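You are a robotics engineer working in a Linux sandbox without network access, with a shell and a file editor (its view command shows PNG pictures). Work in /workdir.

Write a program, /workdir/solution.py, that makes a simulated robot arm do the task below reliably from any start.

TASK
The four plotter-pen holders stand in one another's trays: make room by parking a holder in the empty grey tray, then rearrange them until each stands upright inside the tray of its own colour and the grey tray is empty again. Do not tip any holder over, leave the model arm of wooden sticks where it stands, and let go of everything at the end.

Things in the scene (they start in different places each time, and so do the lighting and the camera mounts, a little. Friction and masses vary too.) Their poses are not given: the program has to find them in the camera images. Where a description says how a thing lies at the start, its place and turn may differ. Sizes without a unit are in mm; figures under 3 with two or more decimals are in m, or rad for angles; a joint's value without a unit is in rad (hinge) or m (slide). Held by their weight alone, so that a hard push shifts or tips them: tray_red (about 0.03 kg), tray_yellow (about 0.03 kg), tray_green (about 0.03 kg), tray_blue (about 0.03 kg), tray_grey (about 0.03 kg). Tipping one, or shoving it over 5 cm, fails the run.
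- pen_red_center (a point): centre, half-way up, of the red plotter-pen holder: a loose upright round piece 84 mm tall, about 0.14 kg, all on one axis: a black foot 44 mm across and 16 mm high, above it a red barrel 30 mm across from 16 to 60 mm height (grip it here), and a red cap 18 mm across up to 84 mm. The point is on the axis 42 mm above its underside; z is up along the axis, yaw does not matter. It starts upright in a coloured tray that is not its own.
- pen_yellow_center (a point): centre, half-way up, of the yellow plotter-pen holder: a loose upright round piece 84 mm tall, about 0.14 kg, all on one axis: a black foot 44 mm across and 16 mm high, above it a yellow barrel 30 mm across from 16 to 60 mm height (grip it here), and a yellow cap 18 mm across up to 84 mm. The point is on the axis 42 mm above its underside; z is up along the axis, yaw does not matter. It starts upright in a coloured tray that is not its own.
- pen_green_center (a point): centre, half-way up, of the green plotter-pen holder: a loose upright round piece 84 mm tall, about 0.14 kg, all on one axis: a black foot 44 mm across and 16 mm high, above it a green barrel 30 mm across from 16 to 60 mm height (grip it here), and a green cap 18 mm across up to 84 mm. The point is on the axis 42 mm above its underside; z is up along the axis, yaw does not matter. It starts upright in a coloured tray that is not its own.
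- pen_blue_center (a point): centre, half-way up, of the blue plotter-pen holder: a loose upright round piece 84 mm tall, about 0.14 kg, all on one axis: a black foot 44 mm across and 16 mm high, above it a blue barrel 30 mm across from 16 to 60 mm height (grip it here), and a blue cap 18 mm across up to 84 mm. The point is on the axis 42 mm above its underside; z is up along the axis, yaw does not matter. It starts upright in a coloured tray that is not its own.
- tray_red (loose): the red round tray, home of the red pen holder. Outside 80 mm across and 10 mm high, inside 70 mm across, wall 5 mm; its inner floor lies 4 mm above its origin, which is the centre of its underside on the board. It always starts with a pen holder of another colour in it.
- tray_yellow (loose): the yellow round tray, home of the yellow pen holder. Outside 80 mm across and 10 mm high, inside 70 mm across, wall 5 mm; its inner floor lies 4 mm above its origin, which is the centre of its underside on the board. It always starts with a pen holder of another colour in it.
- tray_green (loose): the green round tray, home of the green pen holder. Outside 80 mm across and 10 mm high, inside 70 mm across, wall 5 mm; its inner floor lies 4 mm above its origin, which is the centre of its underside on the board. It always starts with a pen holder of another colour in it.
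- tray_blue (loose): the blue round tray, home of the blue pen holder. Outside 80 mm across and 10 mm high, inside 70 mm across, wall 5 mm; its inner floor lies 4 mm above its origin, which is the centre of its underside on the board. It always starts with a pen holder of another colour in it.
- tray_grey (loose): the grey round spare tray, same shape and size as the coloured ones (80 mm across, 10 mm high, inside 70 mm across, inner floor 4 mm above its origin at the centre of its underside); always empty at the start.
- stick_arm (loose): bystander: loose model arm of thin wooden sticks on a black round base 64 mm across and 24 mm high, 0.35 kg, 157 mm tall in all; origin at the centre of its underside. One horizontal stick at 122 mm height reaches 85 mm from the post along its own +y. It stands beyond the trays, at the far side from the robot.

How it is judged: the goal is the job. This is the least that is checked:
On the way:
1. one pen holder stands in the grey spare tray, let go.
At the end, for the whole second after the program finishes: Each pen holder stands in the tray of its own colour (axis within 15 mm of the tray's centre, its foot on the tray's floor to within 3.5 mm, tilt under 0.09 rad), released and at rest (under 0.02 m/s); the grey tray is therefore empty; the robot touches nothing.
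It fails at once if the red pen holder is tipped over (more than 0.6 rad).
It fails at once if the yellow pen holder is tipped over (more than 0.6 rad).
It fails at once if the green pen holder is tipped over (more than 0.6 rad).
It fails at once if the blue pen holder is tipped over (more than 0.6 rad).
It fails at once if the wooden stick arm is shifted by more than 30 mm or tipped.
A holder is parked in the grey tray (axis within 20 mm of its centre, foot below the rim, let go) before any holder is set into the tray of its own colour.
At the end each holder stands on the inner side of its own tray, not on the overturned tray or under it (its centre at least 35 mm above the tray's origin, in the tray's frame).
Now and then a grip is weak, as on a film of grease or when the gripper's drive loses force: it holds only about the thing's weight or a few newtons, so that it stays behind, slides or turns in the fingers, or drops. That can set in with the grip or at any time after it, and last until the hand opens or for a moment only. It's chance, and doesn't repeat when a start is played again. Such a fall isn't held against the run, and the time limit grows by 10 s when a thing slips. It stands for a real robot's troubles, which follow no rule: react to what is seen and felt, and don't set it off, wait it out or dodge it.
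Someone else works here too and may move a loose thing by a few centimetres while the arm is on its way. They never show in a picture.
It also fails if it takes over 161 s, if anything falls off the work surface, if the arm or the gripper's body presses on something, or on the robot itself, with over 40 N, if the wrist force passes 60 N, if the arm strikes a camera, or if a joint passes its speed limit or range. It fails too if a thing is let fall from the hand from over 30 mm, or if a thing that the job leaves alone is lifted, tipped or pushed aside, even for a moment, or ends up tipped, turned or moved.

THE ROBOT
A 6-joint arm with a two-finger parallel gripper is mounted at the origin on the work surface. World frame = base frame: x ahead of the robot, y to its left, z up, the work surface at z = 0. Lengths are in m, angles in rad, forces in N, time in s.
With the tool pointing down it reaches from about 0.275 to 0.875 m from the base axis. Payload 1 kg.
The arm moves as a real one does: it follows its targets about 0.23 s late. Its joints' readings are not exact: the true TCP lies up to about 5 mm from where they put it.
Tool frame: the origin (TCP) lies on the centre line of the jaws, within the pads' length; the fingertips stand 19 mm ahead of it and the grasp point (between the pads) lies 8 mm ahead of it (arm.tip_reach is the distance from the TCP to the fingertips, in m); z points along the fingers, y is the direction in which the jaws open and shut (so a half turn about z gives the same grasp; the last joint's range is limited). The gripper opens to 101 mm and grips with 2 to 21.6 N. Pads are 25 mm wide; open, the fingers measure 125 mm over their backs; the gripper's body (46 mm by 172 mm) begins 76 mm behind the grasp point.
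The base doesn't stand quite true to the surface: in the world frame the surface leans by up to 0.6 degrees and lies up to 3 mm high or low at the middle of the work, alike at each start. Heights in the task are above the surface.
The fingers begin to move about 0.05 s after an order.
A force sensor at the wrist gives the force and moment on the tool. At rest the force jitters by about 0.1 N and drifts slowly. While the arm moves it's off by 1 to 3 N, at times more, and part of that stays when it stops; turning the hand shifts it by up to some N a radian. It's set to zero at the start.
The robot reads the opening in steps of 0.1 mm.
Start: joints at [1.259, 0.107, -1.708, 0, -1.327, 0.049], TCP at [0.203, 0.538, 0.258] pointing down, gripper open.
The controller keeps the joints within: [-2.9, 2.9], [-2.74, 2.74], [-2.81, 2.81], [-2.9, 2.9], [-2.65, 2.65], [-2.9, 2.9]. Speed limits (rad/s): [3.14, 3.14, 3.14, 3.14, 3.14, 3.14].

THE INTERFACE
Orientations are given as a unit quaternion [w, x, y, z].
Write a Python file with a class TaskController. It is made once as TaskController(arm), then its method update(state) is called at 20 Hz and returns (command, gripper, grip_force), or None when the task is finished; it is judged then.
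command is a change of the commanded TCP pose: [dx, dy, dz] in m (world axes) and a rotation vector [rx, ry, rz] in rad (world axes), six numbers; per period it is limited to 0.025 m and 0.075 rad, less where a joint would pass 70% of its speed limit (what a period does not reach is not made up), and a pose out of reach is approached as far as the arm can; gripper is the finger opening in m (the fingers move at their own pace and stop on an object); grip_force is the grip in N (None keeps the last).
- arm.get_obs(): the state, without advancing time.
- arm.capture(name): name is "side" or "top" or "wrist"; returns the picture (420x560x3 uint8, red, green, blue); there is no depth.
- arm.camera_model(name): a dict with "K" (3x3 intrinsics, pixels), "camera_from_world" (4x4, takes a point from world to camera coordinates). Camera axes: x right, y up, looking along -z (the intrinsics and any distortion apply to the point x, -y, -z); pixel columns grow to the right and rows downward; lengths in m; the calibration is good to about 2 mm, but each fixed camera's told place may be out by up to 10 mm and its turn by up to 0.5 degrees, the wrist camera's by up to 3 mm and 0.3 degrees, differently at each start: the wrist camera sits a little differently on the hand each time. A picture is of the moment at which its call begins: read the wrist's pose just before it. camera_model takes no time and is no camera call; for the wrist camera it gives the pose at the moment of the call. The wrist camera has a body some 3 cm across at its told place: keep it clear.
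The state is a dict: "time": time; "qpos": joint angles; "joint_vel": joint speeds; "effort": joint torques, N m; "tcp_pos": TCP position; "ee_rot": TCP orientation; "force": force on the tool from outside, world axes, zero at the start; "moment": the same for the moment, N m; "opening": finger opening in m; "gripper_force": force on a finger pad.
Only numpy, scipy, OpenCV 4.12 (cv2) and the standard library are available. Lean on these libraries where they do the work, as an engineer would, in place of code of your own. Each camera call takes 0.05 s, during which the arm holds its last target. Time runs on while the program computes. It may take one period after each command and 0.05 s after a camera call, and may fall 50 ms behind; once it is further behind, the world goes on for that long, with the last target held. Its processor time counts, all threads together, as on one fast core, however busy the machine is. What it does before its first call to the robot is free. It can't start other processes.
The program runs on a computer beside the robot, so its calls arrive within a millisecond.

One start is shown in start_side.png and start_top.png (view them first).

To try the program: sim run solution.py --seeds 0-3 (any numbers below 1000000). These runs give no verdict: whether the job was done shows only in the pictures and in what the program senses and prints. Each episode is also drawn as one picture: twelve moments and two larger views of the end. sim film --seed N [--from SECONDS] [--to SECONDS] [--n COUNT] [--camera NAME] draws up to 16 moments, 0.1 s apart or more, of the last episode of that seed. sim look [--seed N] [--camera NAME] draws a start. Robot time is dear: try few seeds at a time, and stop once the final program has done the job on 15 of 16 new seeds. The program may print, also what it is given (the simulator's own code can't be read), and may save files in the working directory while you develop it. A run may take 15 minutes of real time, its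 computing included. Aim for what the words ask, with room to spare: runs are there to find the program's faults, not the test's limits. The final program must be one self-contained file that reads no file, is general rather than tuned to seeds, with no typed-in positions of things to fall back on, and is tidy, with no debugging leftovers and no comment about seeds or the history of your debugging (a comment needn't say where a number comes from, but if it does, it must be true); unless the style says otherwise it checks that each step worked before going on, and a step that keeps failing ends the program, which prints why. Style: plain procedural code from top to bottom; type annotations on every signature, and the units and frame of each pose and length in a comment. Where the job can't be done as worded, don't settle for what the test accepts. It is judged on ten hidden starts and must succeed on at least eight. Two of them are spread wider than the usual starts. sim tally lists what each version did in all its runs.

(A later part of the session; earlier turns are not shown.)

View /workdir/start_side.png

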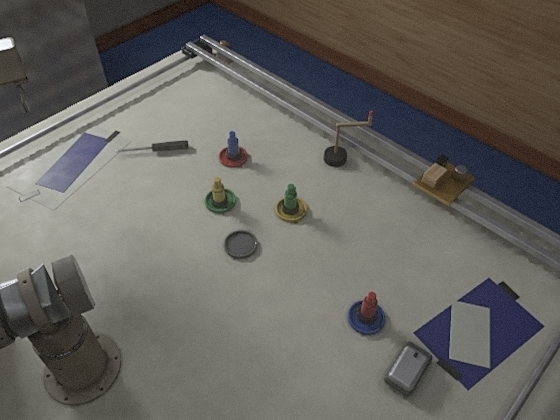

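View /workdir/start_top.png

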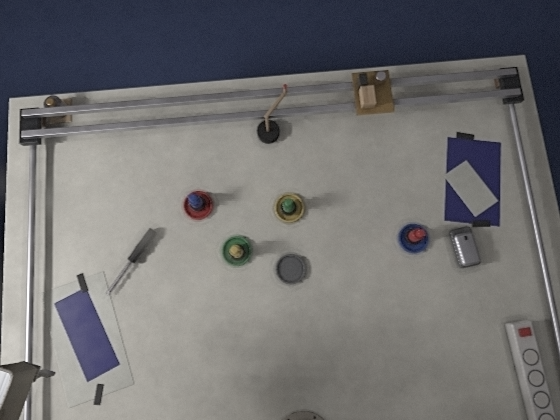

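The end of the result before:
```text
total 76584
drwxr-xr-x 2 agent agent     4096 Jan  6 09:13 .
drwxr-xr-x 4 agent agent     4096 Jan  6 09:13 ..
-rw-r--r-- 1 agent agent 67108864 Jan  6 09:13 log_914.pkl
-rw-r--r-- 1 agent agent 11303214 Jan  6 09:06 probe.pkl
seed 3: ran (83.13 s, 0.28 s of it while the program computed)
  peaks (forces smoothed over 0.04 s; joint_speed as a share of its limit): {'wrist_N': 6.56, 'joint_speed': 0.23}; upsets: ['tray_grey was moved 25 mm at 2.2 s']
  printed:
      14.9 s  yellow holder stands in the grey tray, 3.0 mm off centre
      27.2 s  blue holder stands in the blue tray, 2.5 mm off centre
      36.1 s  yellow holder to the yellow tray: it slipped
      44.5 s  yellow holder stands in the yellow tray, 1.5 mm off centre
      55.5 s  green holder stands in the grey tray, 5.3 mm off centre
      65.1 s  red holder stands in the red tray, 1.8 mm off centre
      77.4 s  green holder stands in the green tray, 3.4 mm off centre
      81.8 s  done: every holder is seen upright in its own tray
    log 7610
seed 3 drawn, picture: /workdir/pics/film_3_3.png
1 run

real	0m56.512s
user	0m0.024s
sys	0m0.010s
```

```bash
cd /workdir; cat > an.py <<'E'
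import pickle,sys,numpy as np,cv2,solution as S,off
def load(n):
    L=pickle.load(open(f'd/log_{n}.pkl','rb'))
    for v in L['views']: v[3]=cv2.imdecode(v[3],1)
    return L
def ticks(L,a,b):
    for s,c,n in L['ticks']:
        if a<=s['time']<=b: print('%.2f'%s['time'],s['tcp_pos'],s['force'].round(1),'%.4f %.1f'%(s['opening'],s['gripper_force']),n[3:])
def views(L,a,b):
    for v in L['views']:
        if a<=v[1]['time']<=b and v[5]: print('%.2f'%v[1]['time'],v[4],(v[1]['tcp_pos']*1000).round(),' '.join('%s%s(%.0f,%.0f)%.2f'%(k[:3].replace('gre',k[:4]),k.split()[1][0].upper(),p[0]*1000,p[1]*1000,s) for k,(p,s) in v[5].items() if s))
def sheet(L,ts,fn='m.png',c=4):
    ims=[]
    for t in ts:
        v=min(L['views'],key=lambda v:abs(v[1]['time']-t)); im=v[3][...,::-1].copy(); cv2.putText(im,'%.2f'%v[1]['time'],(5,20),0,.6,(0,255,255)); ims.append(im)
    while len(ims)%c: ims.append(0*im)
    cv2.imwrite(fn,np.vstack([np.hstack(ims[i:i+c]) for i in range(0,len(ims),c)]))
E
python3 -c "
from an import *
L=load(7610); views(L,0,45); ticks(L,7,14.2); ticks(L,30,35)
sheet(L,[9.3,10,11.5,14.9,31,31.6,32,32.4,32.8,33.2,36.1,41])"
```

View /workdir/m.png

```text
3.48 survey [622.  65. 252.] redH(680,193)0.88 yelH(657,-17)0.82 greeH(577,100)0.84 redT(575,105)0.86 greeT(682,197)0.77 bluT(657,-16)0.93 greyT(542,-61)0.86 stiA(783,29)0.74
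5.22 survey [ 519. -348.  250.] bluH(521,-347)0.93 yelT(517,-350)0.89 greyT(537,-72)0.66
7.17 hover_over [657. -18. 132.] yelH(656,-20)0.84 redT(575,104)0.67 bluT(655,-16)0.83 greyT(540,-60)0.57 stiA(782,29)0.72
9.62 carry [656. -19.  82.] redT(574,104)0.47 bluT(654,-16)0.66 greyT(542,-58)0.42 stiA(783,30)0.58
9.88 carry [655. -19.  84.] redT(574,104)0.48 bluT(655,-16)0.68 greyT(541,-58)0.45 stiA(783,30)0.56
10.12 carry [648. -26.  85.] greeH(577,96)0.50 redT(575,104)0.54 bluT(655,-16)0.69 greyT(535,-62)0.48 stiA(782,30)0.50
10.38 carry [632. -40.  86.] greeH(577,96)0.47 redT(574,103)0.73 bluT(655,-16)0.76
10.62 carry [613. -54.  86.] greeH(576,99)0.44 redT(574,103)0.61 bluT(655,-16)0.94
10.88 carry [591. -60.  86.] redT(574,104)0.58 bluT(655,-16)0.95 greyT(530,-52)0.48
11.12 carry [568. -61.  86.] redT(574,104)0.53 bluT(655,-16)0.95 greyT(534,-60)0.48
11.38 carry [549. -60.  86.] redT(574,106)0.50 bluT(655,-16)0.76 greyT(539,-61)0.58
11.62 carry [543. -61.  85.] redT(573,104)0.48 bluT(656,-16)0.69 greyT(538,-61)0.57
11.88 carry [540. -62.  85.] redT(574,106)0.46 bluT(654,-15)0.65 greyT(538,-61)0.62
14.82 hover_over [539. -62. 128.] yelH(541,-64)0.78 greeH(575,98)0.50 redT(574,105)0.70 bluT(655,-16)0.79 greyT(540,-61)0.78
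16.93 hover_over [ 522. -347.  133.] bluH(520,-346)0.87 yelT(517,-348)0.77
19.38 carry [ 521. -347.   82.] yelT(516,-348)0.62
19.62 carry [ 520. -346.   84.] yelT(516,-348)0.65
19.88 carry [ 525. -339.   85.] yelT(516,-348)0.60
20.12 carry [ 535. -320.   85.] yelT(517,-348)0.53
20.38 carry [ 545. -298.   85.] yelT(517,-348)0.66
20.62 carry [ 551. -276.   85.] yelT(517,-348)0.87
20.88 carry [ 559. -254.   85.] yelT(517,-348)0.88
21.12 carry [ 568. -232.   85.] yelT(517,-348)0.88 greyT(539,-70)0.48
21.38 carry [ 580. -211.   85.] yelH(542,-67)0.51 yelT(518,-347)0.88 greyT(539,-61)0.55
21.62 carry [ 590. -189.   85.] yelH(542,-67)0.56 yelT(518,-346)0.87 greyT(539,-62)0.72
21.88 carry [ 601. -168.   85.] yelH(543,-66)0.50 yelT(518,-346)0.87 bluT(654,-16)0.52 greyT(539,-64)0.50
22.12 carry [ 612. -146.   85.] yelT(518,-346)0.77 bluT(655,-16)0.69 greyT(540,-64)0.53
22.38 carry [ 623. -125.   85.] yelT(518,-346)0.60 bluT(655,-16)0.92 greyT(538,-58)0.42
22.62 carry [ 633. -103.   85.] yelT(519,-347)0.45 bluT(655,-16)0.93 greyT(544,-62)0.48
22.88 carry [644. -82.  85.] yelH(544,-64)0.46 redT(574,105)0.50 bluT(655,-16)0.92 greyT(582,-74)0.45
23.12 carry [652. -64.  85.] redT(574,104)0.47 bluT(655,-15)0.67 greyT(593,-57)0.43 stiA(784,31)0.49
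23.38 carry [653. -55.  85.] greeH(577,96)0.43 redT(573,105)0.50 bluT(654,-16)0.58 greyT(593,-48)0.43 stiA(784,30)0.54
23.62 carry [656. -45.  85.] greeH(577,96)0.41 redT(573,103)0.65 bluT(652,-19)0.63 stiA(783,30)0.59
23.88 carry [658. -26.  85.] redT(574,104)0.48 bluT(655,-16)0.67 greyT(544,-57)0.53 stiA(783,30)0.60
24.12 carry [656. -16.  85.] redT(574,104)0.47 bluT(655,-15)0.74 greyT(538,-56)0.47 stiA(783,30)0.60
24.38 carry [656. -15.  85.] redT(574,104)0.46 bluT(655,-15)0.73 greyT(541,-57)0.49 stiA(783,30)0.59
27.18 hover_over [655. -16. 127.] yelH(542,-62)0.68 bluH(657,-17)0.78 redT(574,104)0.67 bluT(655,-16)0.89 greyT(542,-56)0.53 stiA(783,29)0.69
28.77 hover_over [543. -62. 133.] yelH(541,-63)0.79 greeH(577,98)0.51 bluH(657,-17)0.80 redT(574,105)0.72 bluT(655,-16)0.86 greyT(540,-62)0.78
31.23 carry [542. -63.  81.] bluH(657,-15)0.66 redT(573,104)0.44 bluT(657,-14)0.58 greyT(540,-62)0.57
31.48 carry [541. -64.  84.] bluH(656,-15)0.65 redT(574,106)0.46 bluT(657,-15)0.58 greyT(540,-62)0.61
31.73 carry [541. -73.  85.] bluH(656,-16)0.65 bluT(656,-15)0.56 greyT(540,-62)0.58
36.02 hover_over [ 527. -132.  127.] yelH(532,-134)0.84 bluH(656,-16)0.45 yelT(517,-347)0.76 bluT(656,-16)0.59 greyT(539,-62)0.86
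36.27 hover_over [ 530. -133.  130.] yelH(532,-134)0.85 bluH(656,-17)0.52 yelT(517,-346)0.84 bluT(655,-16)0.60 greyT(540,-62)0.87
38.73 carry [ 533. -135.   81.] yelT(517,-347)0.50 greyT(540,-62)0.73
38.98 carry [ 532. -135.   84.] yelT(517,-348)0.51 greyT(540,-61)0.76
39.23 carry [ 530. -144.   86.] yelT(517,-346)0.56 greyT(539,-62)0.82
39.48 carry [ 524. -164.   85.] yelT(517,-347)0.71 greyT(539,-62)0.83
39.73 carry [ 522. -187.   85.] yelT(517,-347)0.88 greyT(539,-66)0.77
39.98 carry [ 522. -211.   85.] yelT(517,-348)0.88 greyT(539,-69)0.60
40.23 carry [ 523. -235.   85.] yelT(516,-348)0.88 greyT(539,-70)0.46
40.48 carry [ 523. -259.   85.] yelT(516,-348)0.88
40.73 carry [ 523. -283.   85.] yelT(516,-348)0.88
40.98 carry [ 523. -307.   85.] yelT(516,-348)0.69
41.23 carry [ 522. -330.   85.] yelT(516,-348)0.61
41.48 carry [ 520. -342.   85.] yelT(516,-348)0.67
41.73 carry [ 519. -346.   85.] yelT(516,-349)0.67
44.48 hover_over [ 522. -348.  127.] yelH(517,-350)0.69 yelT(516,-349)0.78
7.03 [ 0.6563 -0.0185  0.1335] [ 0.3 -0.9 -0.6] 0.0800 0.0 ['try_transfer', 'hover_over', 'settle', 'wait', 'step']
7.08 [ 0.657  -0.0182  0.1333] [ 0.1 -0.8 -0.1] 0.0800 0.0 ['try_transfer', 'hover_over', 'settle', 'wait', 'step']
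7.12 [ 0.6573 -0.018   0.1329] [ 0.2 -0.5 -0.6] 0.0800 0.0 ['try_transfer', 'hover_over', 'settle', 'wait', 'step']
7.17 [ 0.6572 -0.0178  0.1322] [-0.3 -0.7 -0.5] 0.0800 0.0 ['try_transfer', 'reach_down', 'glide', 'step']
7.28 [ 0.6569 -0.0176  0.1312] [-0.1 -0.5 -0.5] 0.0800 0.0 ['try_transfer', 'reach_down', 'step']
7.33 [ 0.6569 -0.0176  0.1309] [ 0.1 -0.7 -0.3] 0.0800 0.0 ['try_transfer', 'reach_down', 'step']
7.42 [ 0.6567 -0.0177  0.1298] [ 0.  -0.1 -0.1] 0.0800 0.0 ['try_transfer', 'reach_down', 'step']
7.47 [ 0.6564 -0.0179  0.1282] [ 0.3 -0.1  0.2] 0.0800 0.0 ['try_transfer', 'reach_down', 'step']
7.53 [ 0.6562 -0.0181  0.1258] [ 0.6 -0.6 -0.6] 0.0800 0.0 ['try_transfer', 'reach_down', 'step']
7.62 [ 0.6556 -0.0186  0.1186] [ 0.4 -0.1 -0.5] 0.0800 0.0 ['try_transfer', 'reach_down', 'step']
7.67 [ 0.6549 -0.0187  0.1146] [-0.6 -1.1 -0.3] 0.0800 0.0 ['try_transfer', 'reach_down', 'step']
7.72 [ 0.6549 -0.0189  0.1111] [-0.2 -1.1 -0.2] 0.0800 0.0 ['try_transfer', 'reach_down', 'step']
7.83 [ 0.6554 -0.019   0.1038] [-0.3 -1.4  0.1] 0.0800 0.0 ['try_transfer', 'reach_down', 'step']
7.88 [ 0.655  -0.0191  0.0999] [-0.3 -1.2  0.5] 0.0800 0.0 ['try_transfer', 'reach_down', 'step']
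7.92 [ 0.6551 -0.0192  0.0961] [-0.7 -0.5  0.4] 0.0800 0.0 ['try_transfer', 'reach_down', 'step']
8.03 [ 0.6554 -0.0192  0.0884] [-0.6 -0.4  0.3] 0.0800 0.0 ['try_transfer', 'reach_down', 'step']
8.07 [ 0.655  -0.0193  0.0845] [ 0.3 -0.8 -0. ] 0.0800 0.0 ['try_transfer', 'reach_down', 'step']
8.12 [ 0.6551 -0.0193  0.0807] [-0.  -1.   0.4] 0.0800 0.0 ['try_transfer', 'reach_down', 'step']
8.22 [ 0.6555 -0.0193  0.0729] [-0.3 -0.3 -0.2] 0.0800 0.0 ['try_transfer', 'reach_down', 'step']
8.28 [ 0.6548 -0.0193  0.0691] [-0.8  0.3 -0.2] 0.0800 0.0 ['try_transfer', 'reach_down', 'step']
8.32 [ 0.6543 -0.0192  0.0662] [-0.1 -0.7 -0.4] 0.0800 0.0 ['try_transfer', 'reach_down', 'settle', 'wait', 'step']
8.43 [ 0.6548 -0.0192  0.064 ] [-0.  -1.  -0.3] 0.0800 0.0 ['try_transfer', 'reach_down', 'settle', 'wait', 'step']
8.47 [ 0.6554 -0.0193  0.0639] [ 0.  -0.6 -0.1] 0.0800 0.0 ['try_transfer', 'reach_down', 'settle', 'wait', 'step']
8.53 [ 0.6556 -0.0192  0.0637] [ 0.1 -0.5 -0.4] 0.0800 0.0 ['try_transfer', 'reach_down', 'settle', 'wait', 'step']
8.57 [ 0.6555 -0.0192  0.0633] [ 0.1 -0.5 -0.4] 0.0800 0.0 ['try_transfer', 'close_on', 'move_fingers', 'wait', 'step']
8.62 [ 0.6555 -0.0192  0.0629] [ 0.  -0.3 -0.5] 0.0800 0.0 ['try_transfer', 'close_on', 'move_fingers', 'wait', 'step']
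8.68 [ 0.6554 -0.0192  0.0627] [-0.1 -0.3 -0.4] 0.0770 0.0 ['try_transfer', 'close_on', 'move_fingers', 'wait', 'step']
8.72 [ 0.6554 -0.0192  0.0626] [ 0.  -0.4 -0.5] 0.0711 0.0 ['try_transfer', 'close_on', 'move_fingers', 'wait', 'step']
8.78 [ 0.6554 -0.0192  0.0625] [-0.2 -0.2 -0.4] 0.0645 0.0 ['try_transfer', 'close_on', 'move_fingers', 'wait', 'step']
8.82 [ 0.6554 -0.0192  0.0625] [-0.3 -0.3 -0.5] 0.0575 0.0 ['try_transfer', 'close_on', 'move_fingers', 'wait', 'step']
8.88 [ 0.6554 -0.0192  0.0624] [-0.2 -0.5 -0.4] 0.0505 0.0 ['try_transfer', 'close_on', 'move_fingers', 'wait', 'step']
8.93 [ 0.6553 -0.0192  0.0623] [-0.  -0.5 -0.4] 0.0433 0.0 ['try_transfer', 'close_on', 'move_fingers', 'wait', 'step']
8.97 [ 0.6552 -0.0192  0.0622] [-0.  -0.4 -0.3] 0.0362 0.0 ['try_transfer', 'close_on', 'move_fingers', 'wait', 'step']
9.03 [ 0.6552 -0.019   0.0622] [ 0.1  0.4 -1.3] 0.0296 15.6 ['try_transfer', 'close_on', 'move_fingers', 'wait', 'step']
9.07 [ 0.6552 -0.0191  0.0622] [-0.  -0.1 -0.3] 0.0296 15.0 ['try_transfer', 'carry', 'glide', 'step']
9.18 [ 0.6552 -0.0191  0.0622] [-0.2 -0.3 -0.3] 0.0296 15.0 ['try_transfer', 'carry', 'glide', 'step']
9.22 [ 0.6552 -0.0191  0.0622] [ 0.1 -0.1 -0.6] 0.0296 15.0 ['try_transfer', 'carry', 'glide', 'step']
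9.28 [ 0.6549 -0.0191  0.0622] [ 0.2 -0.7 -2. ] 0.0296 15.0 ['try_transfer', 'carry', 'glide', 'step']
9.32 [ 0.6531 -0.0191  0.0624] [-0.8 -1.2 -2.4] 0.0296 15.0 ['try_transfer', 'carry', 'glide', 'step']
9.38 [ 0.6518 -0.0191  0.0637] [-1.5 -0.2 -2.5] 0.0296 15.0 ['try_transfer', 'carry', 'glide', 'step']
9.43 [ 0.6522 -0.0192  0.0667] [-0.9 -0.6 -2.3] 0.0296 15.0 ['try_transfer', 'carry', 'settle', 'wait', 'step']
9.47 [ 0.653  -0.0191  0.0709] [-0.5 -1.1 -1.7] 0.0296 15.0 ['try_transfer', 'carry', 'settle', 'wait', 'step']
9.53 [ 0.6541 -0.0191  0.0754] [-0.2 -1.  -0.8] 0.0296 15.0 ['try_transfer', 'carry', 'settle', 'wait', 'step']
9.57 [ 0.6553 -0.0192  0.0792] [ 0.4 -1.  -0.5] 0.0296 15.0 ['try_transfer', 'carry', 'settle', 'wait', 'step']
9.62 [ 0.6559 -0.0192  0.0817] [ 0.  -0.5 -1. ] 0.0296 15.0 ['try_transfer', 'carry', 'step']
9.72 [ 0.6551 -0.0191  0.0832] [-0.2 -0.5 -1.8] 0.0296 15.0 ['try_transfer', 'carry', 'step']
9.78 [ 0.6547 -0.0191  0.0833] [-0.2 -0.4 -1.8] 0.0296 15.0 ['try_transfer', 'carry', 'step']
9.82 [ 0.6545 -0.0192  0.0835] [-0.2 -0.4 -2.1] 0.0296 15.0 ['try_transfer', 'carry', 'step']
9.88 [ 0.6547 -0.0194  0.0841] [-0.1 -0.5 -2.1] 0.0296 15.0 ['try_transfer', 'carry', 'step']
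9.97 [ 0.6537 -0.0211  0.0857] [ 0.  -0.6 -2.1] 0.0296 15.0 ['try_transfer', 'carry', 'step']
10.03 [ 0.6526 -0.0222  0.0858] [ 0.   0.2 -1.9] 0.0296 15.0 ['try_transfer', 'carry', 'step']
10.07 [ 0.6507 -0.0236  0.0855] [ 1.1  0.7 -2.1] 0.0296 15.0 ['try_transfer', 'carry', 'step']
10.12 [ 0.6476 -0.0258  0.0853] [-0.5  0.6 -2.3] 0.0296 15.0 ['try_transfer', 'carry', 'step']
10.22 [ 0.6411 -0.0319  0.0852] [-0.1 -1.  -1.7] 0.0296 15.0 ['try_transfer', 'carry', 'step']
10.28 [ 0.6384 -0.0347  0.0852] [ 0.5 -1.2 -1.8] 0.0296 15.0 ['try_transfer', 'carry', 'step']
10.32 [ 0.6357 -0.0373  0.0854] [-0.3 -1.1 -2.2] 0.0296 15.0 ['try_transfer', 'carry', 'step']
10.38 [ 0.6322 -0.0403  0.0855] [-0.3  0.8 -1.9] 0.0296 15.0 ['try_transfer', 'carry', 'step']
10.47 [ 0.6244 -0.047   0.0856] [-0.9 -0.7 -2.4] 0.0296 15.0 ['try_transfer', 'carry', 'step']
10.53 [ 0.621  -0.0495  0.0854] [-0.5 -0.5 -1.9] 0.0296 15.0 ['try_transfer', 'carry', 'step']
10.57 [ 0.6176 -0.0516  0.0854] [ 0.3 -0.2 -2.5] 0.0296 15.0 ['try_transfer', 'carry', 'step']
10.62 [ 0.6134 -0.0539  0.0855] [-0.2 -1.1 -3.3] 0.0296 15.0 ['try_transfer', 'carry', 'step']
10.72 [ 0.6041 -0.0575  0.0857] [ 0.6 -0.5 -2.9] 0.0296 15.0 ['try_transfer', 'carry', 'step']
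10.78 [ 0.6001 -0.0586  0.0855] [-0.4 -0.2 -3.2] 0.0296 15.0 ['try_transfer', 'carry', 'step']
10.82 [ 0.5961 -0.0594  0.0855] [-0.2  0.4 -2. ] 0.0296 15.0 ['try_transfer', 'carry', 'step']
10.88 [ 0.5913 -0.06    0.0857] [ 0.  -0.5 -2. ] 0.0296 15.0 ['try_transfer', 'carry', 'step']
10.97 [ 0.5811 -0.0606  0.0857] [ 0.1 -0.6 -1.7] 0.0296 15.0 ['try_transfer', 'carry', 'step']
11.03 [ 0.5769 -0.0607  0.0856] [-0.5 -0.4 -1.6] 0.0296 15.0 ['try_transfer', 'carry', 'step']
11.07 [ 0.5727 -0.0609  0.0856] [-0.   0.2 -2.8] 0.0296 15.0 ['try_transfer', 'carry', 'step']
11.12 [ 0.5678 -0.061   0.0857] [ 0.2  0.3 -2.9] 0.0296 15.0 ['try_transfer', 'carry', 'step']
11.22 [ 0.5584 -0.0607  0.0857] [-0.7  0.  -1.1] 0.0296 15.0 ['try_transfer', 'carry', 'step']
11.28 [ 0.5547 -0.0606  0.0856] [-0.5 -0.2 -2.6] 0.0296 15.0 ['try_transfer', 'carry', 'step']
11.32 [ 0.5517 -0.0604  0.0855] [-0.7 -0.4 -2.4] 0.0296 15.0 ['try_transfer', 'carry', 'step']
11.38 [ 0.5491 -0.0603  0.0855] [ 0.   0.  -1.6] 0.0296 15.0 ['try_transfer', 'carry', 'step']
11.47 [ 0.5459 -0.0601  0.0854] [-0.6 -0.3 -2.2] 0.0296 15.0 ['try_transfer', 'carry', 'step']
11.53 [ 0.5449 -0.0601  0.0854] [-0.4 -0.3 -2. ] 0.0296 15.0 ['try_transfer', 'carry', 'step']
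11.57 [ 0.5441 -0.0601  0.0853] [-0.1  0.1 -1.9] 0.0296 15.0 ['try_transfer', 'carry', 'step']
11.62 [ 0.5429 -0.0605  0.0853] [ 0.2 -0.2 -2.3] 0.0296 15.0 ['try_transfer', 'carry', 'step']
11.72 [ 0.5412 -0.0615  0.0851] [-0.  -0.3 -2.1] 0.0296 15.0 ['try_transfer', 'carry', 'step']
11.78 [ 0.5406 -0.0617  0.085 ] [-0.2 -0.6 -2.2] 0.0296 15.0 ['try_transfer', 'carry', 'step']
11.82 [ 0.5401 -0.0619  0.085 ] [-0.1 -0.5 -2.2] 0.0296 15.0 ['try_transfer', 'carry', 'step']
11.88 [ 0.5398 -0.0621  0.0851] [ 0.  -0.4 -2. ] 0.0296 15.0 ['try_transfer', 'set_down', 'step']
11.97 [ 0.5394 -0.0622  0.0851] [-0.1 -0.3 -2.2] 0.0296 15.0 ['try_transfer', 'set_down', 'step']
12.03 [ 0.5393 -0.0622  0.085 ] [-0.1 -0.5 -2. ] 0.0296 15.0 ['try_transfer', 'set_down', 'step']
12.07 [ 0.5393 -0.0623  0.0848] [ 0.1 -0.6 -2.1] 0.0296 15.0 ['try_transfer', 'set_down', 'step']
12.12 [ 0.5393 -0.0623  0.0846] [-0.1 -0.4 -1.8] 0.0296 15.0 ['try_transfer', 'set_down', 'step']
12.18 [ 0.5394 -0.0623  0.0841] [-0.1 -0.4 -1.5] 0.0296 15.0 ['try_transfer', 'set_down', 'step']
12.22 [ 0.5395 -0.0623  0.0834] [-0.2 -0.4 -1.5] 0.0296 15.0 ['try_transfer', 'set_down', 'step']
12.28 [ 0.5393 -0.0623  0.0823] [-0.2 -0.4 -1.4] 0.0296 15.0 ['try_transfer', 'set_down', 'step']
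12.32 [ 0.5391 -0.0623  0.0811] [ 0.  -0.3 -1.7] 0.0296 15.0 ['try_transfer', 'set_down', 'step']
12.38 [ 0.539  -0.0623  0.0799] [-0.3 -0.1 -1.9] 0.0296 15.0 ['try_transfer', 'set_down', 'step']
12.43 [ 0.5389 -0.0623  0.0787] [ 0.  -0.5 -2.1] 0.0296 15.0 ['try_transfer', 'set_down', 'step']
12.47 [ 0.5389 -0.0623  0.0777] [-0.3 -0.7 -1.9] 0.0296 15.0 ['try_transfer', 'set_down', 'step']
12.53 [ 0.539  -0.0623  0.0766] [-0.2 -0.7 -1.6] 0.0296 15.0 ['try_transfer', 'set_down', 'step']
12.57 [ 0.539  -0.0623  0.0755] [ 0.  -0.3 -2.1] 0.0296 15.0 ['try_transfer', 'set_down', 'step']
12.62 [ 0.5389 -0.0623  0.0744] [-0.  -0.7 -2. ] 0.0296 15.0 ['try_transfer', 'set_down', 'step']
12.68 [ 0.5389 -0.0623  0.0732] [ 0.1 -0.1 -1.9] 0.0296 15.0 ['try_transfer', 'set_down', 'step']
12.72 [ 0.5389 -0.0623  0.0721] [ 0.2  0.1 -1.8] 0.0296 15.0 ['try_transfer', 'set_down', 'step']
12.78 [ 0.5389 -0.0623  0.071 ] [ 0.  -0.5 -2. ] 0.0296 15.0 ['try_transfer', 'set_down', 'step']
12.82 [ 0.539  -0.0623  0.0699] [-0.2 -0.5 -2. ] 0.0296 15.0 ['try_transfer', 'set_down', 'step']
12.88 [ 0.539  -0.0624  0.0689] [-0.1 -0.4 -1.8] 0.0296 15.0 ['try_transfer', 'set_down', 'step']
12.93 [ 0.539  -0.0623  0.0677] [ 0.4 -0.1 -2.3] 0.0296 15.0 ['try_transfer', 'set_down', 'step']
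12.97 [ 0.5389 -0.0623  0.0666] [ 0.2 -0.1 -2. ] 0.0296 15.0 ['try_transfer', 'set_down', 'step']
13.03 [ 0.539  -0.0623  0.0656] [ 0.3 -0.4 -1.8] 0.0296 15.0 ['try_transfer', 'set_down', 'step']
13.07 [ 0.539  -0.0623  0.0645] [-0.1 -0.8 -1.7] 0.0296 15.0 ['try_transfer', 'set_down', 'step']
13.12 [ 0.539  -0.0623  0.0634] [-0.3 -0.7 -1.6] 0.0296 15.0 ['try_transfer', 'set_down', 'step']
13.18 [ 0.5389 -0.0623  0.0622] [ 0.1 -0.4 -2.1] 0.0296 15.0 ['try_transfer', 'set_down', 'step']
13.22 [ 0.5391 -0.0623  0.0617] [-1.  -0.4 -1. ] 0.0296 15.0 ['try_transfer', 'set_down', 'step']
13.28 [ 0.5397 -0.0624  0.0616] [-1.2 -0.7  1.9] 0.0296 15.0 ['try_transfer', 'set_down', 'step']
13.32 [ 0.54   -0.0625  0.0616] [-1.9 -0.1  4.8] 0.0296 15.0 ['try_transfer', 'set_down', 'step']
13.38 [ 0.5407 -0.0626  0.0616] [-1.8 -0.5  7.4] 0.0296 15.0 ['try_transfer', 'set_down', 'move_fingers', 'wait', 'step']
13.43 [ 0.5416 -0.0628  0.0616] [-1.3 -0.5  6.4] 0.0296 15.0 ['try_transfer', 'set_down', 'move_fingers', 'wait', 'step']
13.47 [ 0.542  -0.0626  0.0603] [ 2.5 -0.9 -0.4] 0.0327 0.0 ['try_transfer', 'set_down', 'move_fingers', 'wait', 'step']
13.53 [ 0.539  -0.0623  0.0583] [ 0.1 -0.9 -2.3] 0.0385 0.0 ['try_transfer', 'set_down', 'move_fingers', 'wait', 'step']
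13.57 [ 0.5372 -0.0622  0.0581] [-1.7 -0.3 -1.2] 0.0451 0.0 ['try_transfer', 'set_down', 'move_fingers', 'wait', 'step']
13.62 [ 0.5387 -0.0623  0.0591] [ 0.3 -1.1 -1.1] 0.0520 0.0 ['try_transfer', 'set_down', 'move_fingers', 'wait', 'step']
13.68 [ 0.5393 -0.0624  0.0602] [ 0.4 -0.6 -0.1] 0.0592 0.0 ['try_transfer', 'set_down', 'move_fingers', 'wait', 'step']
13.72 [ 0.5385 -0.0624  0.0604] [-0.4 -0.5 -0.3] 0.0663 0.0 ['try_transfer', 'set_down', 'move_fingers', 'wait', 'step']
13.78 [ 0.538  -0.0622  0.06  ] [-0.3 -0.6 -0.2] 0.0734 0.0 ['try_transfer', 'set_down', 'move_fingers', 'wait', 'step']
13.82 [ 0.5379 -0.0623  0.0601] [-0.2 -0.9 -0.4] 0.0777 0.0 ['try_transfer', 'set_down', 'move_fingers', 'wait', 'step']
13.88 [ 0.5383 -0.0624  0.0606] [-0.3 -1.  -0.3] 0.0793 0.0 ['try_transfer', 'set_down', 'move_fingers', 'wait', 'step']
13.93 [ 0.5386 -0.0623  0.061 ] [ 0.  -0.3 -0.4] 0.0797 0.0 ['try_transfer', 'set_down', 'move_fingers', 'wait', 'step']
13.97 [ 0.5385 -0.0623  0.0611] [-0.3 -0.2 -0.4] 0.0799 0.0 ['try_transfer', 'rise', 'glide', 'step']
14.03 [ 0.5384 -0.0623  0.061 ] [-0.3 -0.4 -0.3] 0.0800 0.0 ['try_transfer', 'rise', 'glide', 'step']
14.07 [ 0.538  -0.0623  0.0614] [-0.9 -0.2 -0.5] 0.0800 0.0 ['try_transfer', 'rise', 'glide', 'step']
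14.12 [ 0.5372 -0.0622  0.063 ] [-1.4  0.1 -1. ] 0.0800 0.0 ['try_transfer', 'rise', 'glide', 'step']
14.18 [ 0.5371 -0.0622  0.0666] [-0.1 -0.7 -1.2] 0.0800 0.0 ['try_transfer', 'rise', 'glide', 'step']
30.02 [ 0.5411 -0.0632  0.0643] [-0.  -0.2  0.1] 0.0800 0.0 ['try_transfer', 'reach_down', 'settle', 'wait', 'step']
30.07 [ 0.5415 -0.0632  0.0639] [ 0.1 -0.3 -0.3] 0.0800 0.0 ['try_transfer', 'reach_down', 'settle', 'wait', 'step']
30.12 [ 0.5417 -0.0633  0.0635] [ 0.3 -0.5  0. ] 0.0800 0.0 ['try_transfer', 'reach_down', 'settle', 'wait', 'step']
30.18 [ 0.5416 -0.0633  0.0632] [ 0.1 -0.6  0.1] 0.0800 0.0 ['try_transfer', 'close_on', 'move_fingers', 'wait', 'step']
30.23 [ 0.5415 -0.0632  0.0629] [-0.  -0.6 -0. ] 0.0800 0.0 ['try_transfer', 'close_on', 'move_fingers', 'wait', 'step']
30.27 [ 0.5415 -0.0632  0.0627] [-0.2 -0.6 -0.2] 0.0770 0.0 ['try_transfer', 'close_on', 'move_fingers', 'wait', 'step']
30.32 [ 0.5415 -0.0633  0.0625] [ 0.1 -0.5 -0.3] 0.0711 0.0 ['try_transfer', 'close_on', 'move_fingers', 'wait', 'step']
30.38 [ 0.5415 -0.0633  0.0625] [ 0.1 -0.5 -0.2] 0.0645 0.0 ['try_transfer', 'close_on', 'move_fingers', 'wait', 'step']
30.43 [ 0.5414 -0.0632  0.0624] [ 0.2 -0.6 -0.2] 0.0575 0.0 ['try_transfer', 'close_on', 'move_fingers', 'wait', 'step']
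30.48 [ 0.5414 -0.0632  0.0623] [ 0.1 -0.6 -0.3] 0.0505 0.0 ['try_transfer', 'close_on', 'move_fingers', 'wait', 'step']
30.52 [ 0.5414 -0.0632  0.0622] [ 0.1 -0.5 -0.4] 0.0433 0.0 ['try_transfer', 'close_on', 'move_fingers', 'wait', 'step']
30.57 [ 0.5413 -0.0632  0.0622] [ 0.  -0.6 -0.2] 0.0362 0.0 ['try_transfer', 'close_on', 'move_fingers', 'wait', 'step']
30.62 [ 0.5413 -0.0631  0.0622] [ 0.1 -0.2 -1. ] 0.0296 15.6 ['try_transfer', 'close_on', 'move_fingers', 'wait', 'step']
30.68 [ 0.5413 -0.0631  0.0621] [ 0.1 -0.3 -0.2] 0.0296 15.0 ['try_transfer', 'carry', 'glide', 'step']
30.77 [ 0.5413 -0.0631  0.0621] [ 0.1 -0.3  0. ] 0.0296 15.0 ['try_transfer', 'carry', 'glide', 'step']
30.82 [ 0.5413 -0.0632  0.0621] [ 0.2 -0.2 -0.2] 0.0296 15.0 ['try_transfer', 'carry', 'glide', 'step']
30.88 [ 0.5408 -0.0631  0.0622] [ 1.2 -0.6 -1.8] 0.0296 15.0 ['try_transfer', 'carry', 'glide', 'step']
30.93 [ 0.5388 -0.063   0.0627] [-0.  -0.7 -2.1] 0.0296 15.0 ['try_transfer', 'carry', 'glide', 'step']
30.98 [ 0.5379 -0.0629  0.0645] [-0.7 -0.3 -1.7] 0.0296 15.0 ['try_transfer', 'carry', 'glide', 'step']
31.02 [ 0.5385 -0.063   0.0676] [ 0.1  0.1 -2.1] 0.0296 15.0 ['try_transfer', 'carry', 'settle', 'wait', 'step']
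31.07 [ 0.5393 -0.0631  0.0717] [ 1.2 -0.8 -1.4] 0.0296 15.0 ['try_transfer', 'carry', 'settle', 'wait', 'step']
31.12 [ 0.5404 -0.0631  0.0758] [-0.1 -0.4 -1.2] 0.0296 15.0 ['try_transfer', 'carry', 'settle', 'wait', 'step']
31.18 [ 0.5413 -0.0632  0.0791] [-0.1 -0.2 -1. ] 0.0296 15.0 ['try_transfer', 'carry', 'settle', 'wait', 'step']
31.23 [ 0.5417 -0.0632  0.0813] [ 0.3 -0.1 -1.4] 0.0296 15.0 ['try_transfer', 'carry', 'step']
31.32 [ 0.541  -0.0631  0.083 ] [ 0.2 -0.7 -1.9] 0.0296 15.0 ['try_transfer', 'carry', 'step']
31.38 [ 0.5407 -0.0631  0.0833] [ 0.2 -0.3 -2. ] 0.0296 15.0 ['try_transfer', 'carry', 'step']
31.43 [ 0.5407 -0.0632  0.0837] [ 0.  -0.3 -1.9] 0.0296 15.0 ['try_transfer', 'carry', 'step']
31.48 [ 0.5408 -0.0636  0.084 ] [-0.1 -0.  -2.1] 0.0296 15.0 ['try_transfer', 'carry', 'step']
31.57 [ 0.541  -0.0661  0.0845] [ 0.2 -0.6 -1.5] 0.0296 15.0 ['try_transfer', 'carry', 'step']
31.62 [ 0.5409 -0.0678  0.0847] [ 0.   0.1 -1.9] 0.0296 15.0 ['try_transfer', 'carry', 'step']
31.68 [ 0.5409 -0.0699  0.085 ] [ 0.3  0.8 -1.6] 0.0296 15.0 ['try_transfer', 'carry', 'step']
31.73 [ 0.5411 -0.0734  0.0853] [ 0.6 -0.2 -1.7] 0.0296 15.0 ['try_transfer', 'carry', 'step']
31.82 [ 0.5413 -0.0822  0.0855] [-0.1 -0.8 -2.7] 0.0296 15.0 ['try_transfer', 'carry', 'step']
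31.88 [ 0.5411 -0.086   0.0854] [-0.   0.1 -2.9] 0.0296 15.0 ['try_transfer', 'carry', 'step']
31.93 [ 0.5409 -0.0899  0.0852] [ 0.   0.1 -2.8] 0.0296 15.0 ['try_transfer', 'carry', 'step']
31.98 [ 0.5407 -0.0946  0.0851] [-0.2 -0.8 -1.7] 0.0296 15.0 ['try_transfer', 'set_aside', 'halt', 'step']
32.08 [ 0.5397 -0.1046  0.0851] [-0.  -1.3 -1.8] 0.0296 15.0 ['try_transfer', 'set_aside', 'step']
32.12 [ 0.5391 -0.1078  0.085 ] [-0.3 -2.8 -1.5] 0.0296 15.0 ['try_transfer', 'set_aside', 'step']
32.17 [ 0.5392 -0.1069  0.0849] [-0.4 -0.9 -1.7] 0.0296 15.0 ['try_transfer', 'set_aside', 'step']
32.23 [ 0.5394 -0.105   0.0849] [-0.1  0.8 -2.1] 0.0296 15.0 ['try_transfer', 'set_aside', 'step']
32.27 [ 0.5395 -0.1057  0.0851] [ 0.7 -0.  -1.8] 0.0296 15.0 ['try_transfer', 'set_aside', 'step']
32.33 [ 0.5393 -0.1068  0.0853] [ 0.3 -1.  -2.1] 0.0296 15.0 ['try_transfer', 'set_aside', 'step']
32.38 [ 0.5388 -0.1074  0.0855] [-0.5 -0.3 -1.7] 0.0296 15.0 ['try_transfer', 'set_aside', 'step']
32.42 [ 0.5379 -0.109   0.0854] [-0.2 -0.4 -1.3] 0.0296 15.0 ['try_transfer', 'set_aside', 'step']
32.48 [ 0.5368 -0.1115  0.0853] [-0.1 -1.2 -1.8] 0.0296 15.0 ['try_transfer', 'set_aside', 'step']
32.52 [ 0.5357 -0.1139  0.0852] [-0.3 -1.3 -2.2] 0.0296 15.0 ['try_transfer', 'set_aside', 'step']
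32.58 [ 0.5346 -0.1162  0.0851] [ 0.7 -0.9 -2.2] 0.0296 15.0 ['try_transfer', 'set_aside', 'step']
32.62 [ 0.5336 -0.119   0.0851] [ 0.1 -1.1 -1.8] 0.0296 15.0 ['try_transfer', 'set_aside', 'step']
32.67 [ 0.5325 -0.1218  0.0852] [ 0.9 -0.6 -1.4] 0.0296 15.0 ['try_transfer', 'set_aside', 'wait', 'step']
32.73 [ 0.5315 -0.1245  0.0852] [ 0.6 -0.7 -1.7] 0.0296 15.0 ['try_transfer', 'set_aside', 'wait', 'step']
32.77 [ 0.5306 -0.1268  0.0852] [ 0.1 -0.4 -1.3] 0.0296 15.0 ['try_transfer', 'set_aside', 'wait', 'step']
32.83 [ 0.5299 -0.1284  0.0851] [-0.2 -0.3 -1.3] 0.0296 15.0 ['try_transfer', 'set_aside', 'wait', 'step']
32.88 [ 0.5295 -0.1296  0.0851] [-0.2 -0.6 -1.9] 0.0296 15.0 ['try_transfer', 'set_aside', 'wait', 'step']
32.92 [ 0.5292 -0.1303  0.0851] [ 0.1 -0.7 -1.8] 0.0296 15.0 ['try_transfer', 'set_aside', 'wait', 'step']
32.98 [ 0.529  -0.1308  0.0851] [-0.  -0.8 -1.8] 0.0296 15.0 ['try_transfer', 'set_aside', 'set_down', 'step']
33.02 [ 0.5289 -0.1312  0.0852] [-0.  -0.2 -1.7] 0.0296 15.0 ['try_transfer', 'set_aside', 'set_down', 'step']
33.08 [ 0.5288 -0.1314  0.0851] [ 0.1 -0.2 -1.8] 0.0296 15.0 ['try_transfer', 'set_aside', 'set_down', 'step']
33.12 [ 0.5289 -0.1316  0.085 ] [-0.1 -0.2 -1.6] 0.0296 15.0 ['try_transfer', 'set_aside', 'set_down', 'step']
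33.17 [ 0.5289 -0.1317  0.0848] [-0.1 -0.2 -1.7] 0.0296 15.0 ['try_transfer', 'set_aside', 'set_down', 'step']
33.23 [ 0.5291 -0.1318  0.0843] [ 0.1 -0.1 -1.7] 0.0296 15.0 ['try_transfer', 'set_aside', 'set_down', 'step']
33.27 [ 0.5291 -0.1318  0.0835] [ 0.2 -0.5 -1.4] 0.0296 15.0 ['try_transfer', 'set_aside', 'set_down', 'step']
33.33 [ 0.5288 -0.1318  0.0823] [-0.1 -0.9 -1.4] 0.0296 15.0 ['try_transfer', 'set_aside', 'set_down', 'step']
33.38 [ 0.5286 -0.1318  0.0811] [-0.2 -0.7 -1.7] 0.0296 15.0 ['try_transfer', 'set_aside', 'set_down', 'step']
33.42 [ 0.5285 -0.1318  0.0799] [ 0.1 -1.  -2.1] 0.0296 15.0 ['try_transfer', 'set_aside', 'set_down', 'step']
33.48 [ 0.5285 -0.1319  0.0788] [-0.  -0.7 -1.5] 0.0296 15.0 ['try_transfer', 'set_aside', 'set_down', 'step']
33.52 [ 0.5285 -0.1319  0.0777] [ 0.3 -0.8 -1.1] 0.0296 15.0 ['try_transfer', 'set_aside', 'set_down', 'step']
33.58 [ 0.5285 -0.1319  0.0766] [ 0.4 -0.8 -1.5] 0.0296 15.0 ['try_transfer', 'set_aside', 'set_down', 'step']
33.62 [ 0.5286 -0.1319  0.0755] [ 0.4 -0.4 -2.1] 0.0296 15.0 ['try_transfer', 'set_aside', 'set_down', 'step']
33.67 [ 0.5285 -0.1319  0.0744] [ 0.4  0.  -2.2] 0.0296 15.0 ['try_transfer', 'set_aside', 'set_down', 'step']
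33.73 [ 0.5285 -0.132   0.0733] [ 0.6 -0.1 -2. ] 0.0296 15.0 ['try_transfer', 'set_aside', 'set_down', 'step']
33.77 [ 0.5285 -0.1319  0.0722] [ 0.4 -0.3 -1.8] 0.0296 15.0 ['try_transfer', 'set_aside', 'set_down', 'step']
33.83 [ 0.5286 -0.132   0.0711] [-0.   0.2 -1.7] 0.0296 15.0 ['try_transfer', 'set_aside', 'set_down', 'step']
33.88 [ 0.5286 -0.132   0.07  ] [-0.1  0.1 -1.8] 0.0296 15.0 ['try_transfer', 'set_aside', 'set_down', 'step']
33.92 [ 0.5286 -0.132   0.0689] [-0.  -0.5 -2. ] 0.0296 15.0 ['try_transfer', 'set_aside', 'set_down', 'step']
33.98 [ 0.5286 -0.132   0.0678] [ 0.1 -0.3 -1.7] 0.0296 15.0 ['try_transfer', 'set_aside', 'set_down', 'step']
34.02 [ 0.5285 -0.132   0.0667] [ 0.1 -0.8 -1.3] 0.0296 15.0 ['try_transfer', 'set_aside', 'set_down', 'step']
34.08 [ 0.5285 -0.132   0.0656] [ 0.4 -0.7 -1.8] 0.0296 15.0 ['try_transfer', 'set_aside', 'set_down', 'step']
34.12 [ 0.5286 -0.132   0.0645] [ 0.3 -0.9 -1.6] 0.0296 15.0 ['try_transfer', 'set_aside', 'set_down', 'step']
34.17 [ 0.5285 -0.132   0.0634] [ 0.2 -0.6 -1.8] 0.0296 15.0 ['try_transfer', 'set_aside', 'set_down', 'step']
34.23 [ 0.5286 -0.132   0.0623] [ 0.4 -0.5 -1.7] 0.0296 15.0 ['try_transfer', 'set_aside', 'set_down', 'step']
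34.27 [ 0.5286 -0.132   0.0612] [ 0.2 -0.3 -2.1] 0.0296 15.0 ['try_transfer', 'set_aside', 'set_down', 'step']
34.33 [ 0.5286 -0.132   0.0601] [ 0.5 -0.5 -2.1] 0.0296 15.0 ['try_transfer', 'set_aside', 'set_down', 'step']
34.38 [ 0.5286 -0.132   0.059 ] [-0.3 -0.5 -1.8] 0.0296 15.0 ['try_transfer', 'set_aside', 'set_down', 'step']
34.42 [ 0.5286 -0.132   0.0579] [-0.4 -0.4 -1.8] 0.0296 15.0 ['try_transfer', 'set_aside', 'set_down', 'step']
34.48 [ 0.5291 -0.1321  0.0578] [-0.5  0.2  0.9] 0.0296 15.0 ['try_transfer', 'set_aside', 'set_down', 'step']
34.52 [ 0.5296 -0.1323  0.0578] [-0.7  0.3  3.2] 0.0296 15.0 ['try_transfer', 'set_aside', 'set_down', 'step']
34.58 [ 0.5302 -0.1325  0.0578] [-1.1 -0.   4.8] 0.0296 15.0 ['try_transfer', 'set_aside', 'set_down', 'move_fingers', 'wait', 'step']
34.62 [ 0.5307 -0.1326  0.0578] [-1.   0.1  5.3] 0.0296 15.0 ['try_transfer', 'set_aside', 'set_down', 'move_fingers', 'wait', 'step']
34.67 [ 0.5312 -0.1326  0.0566] [ 1.6 -0.5 -0.4] 0.0327 0.0 ['try_transfer', 'set_aside', 'set_down', 'move_fingers', 'wait', 'step']
34.73 [ 0.5287 -0.1319  0.0548] [ 0.7 -0.9 -1.5] 0.0385 0.0 ['try_transfer', 'set_aside', 'set_down', 'move_fingers', 'wait', 'step']
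34.77 [ 0.5268 -0.1316  0.0546] [-1.3 -0.2 -0.6] 0.0451 0.0 ['try_transfer', 'set_aside', 'set_down', 'move_fingers', 'wait', 'step']
34.83 [ 0.528  -0.1318  0.0552] [ 0.4  0.2 -0.5] 0.0520 0.0 ['try_transfer', 'set_aside', 'set_down', 'move_fingers', 'wait', 'step']
34.88 [ 0.5285 -0.132   0.0562] [ 0.6 -0.4  0.1] 0.0592 0.0 ['try_transfer', 'set_aside', 'set_down', 'move_fingers', 'wait', 'step']
34.92 [ 0.5278 -0.1319  0.0564] [ 0.  -0.5  0.2] 0.0663 0.0 ['try_transfer', 'set_aside', 'set_down', 'move_fingers', 'wait', 'step']
34.98 [ 0.5274 -0.1317  0.056 ] [ 0.1 -0.2 -0.2] 0.0734 0.0 ['try_transfer', 'set_aside', 'set_down', 'move_fingers', 'wait', 'step']
```

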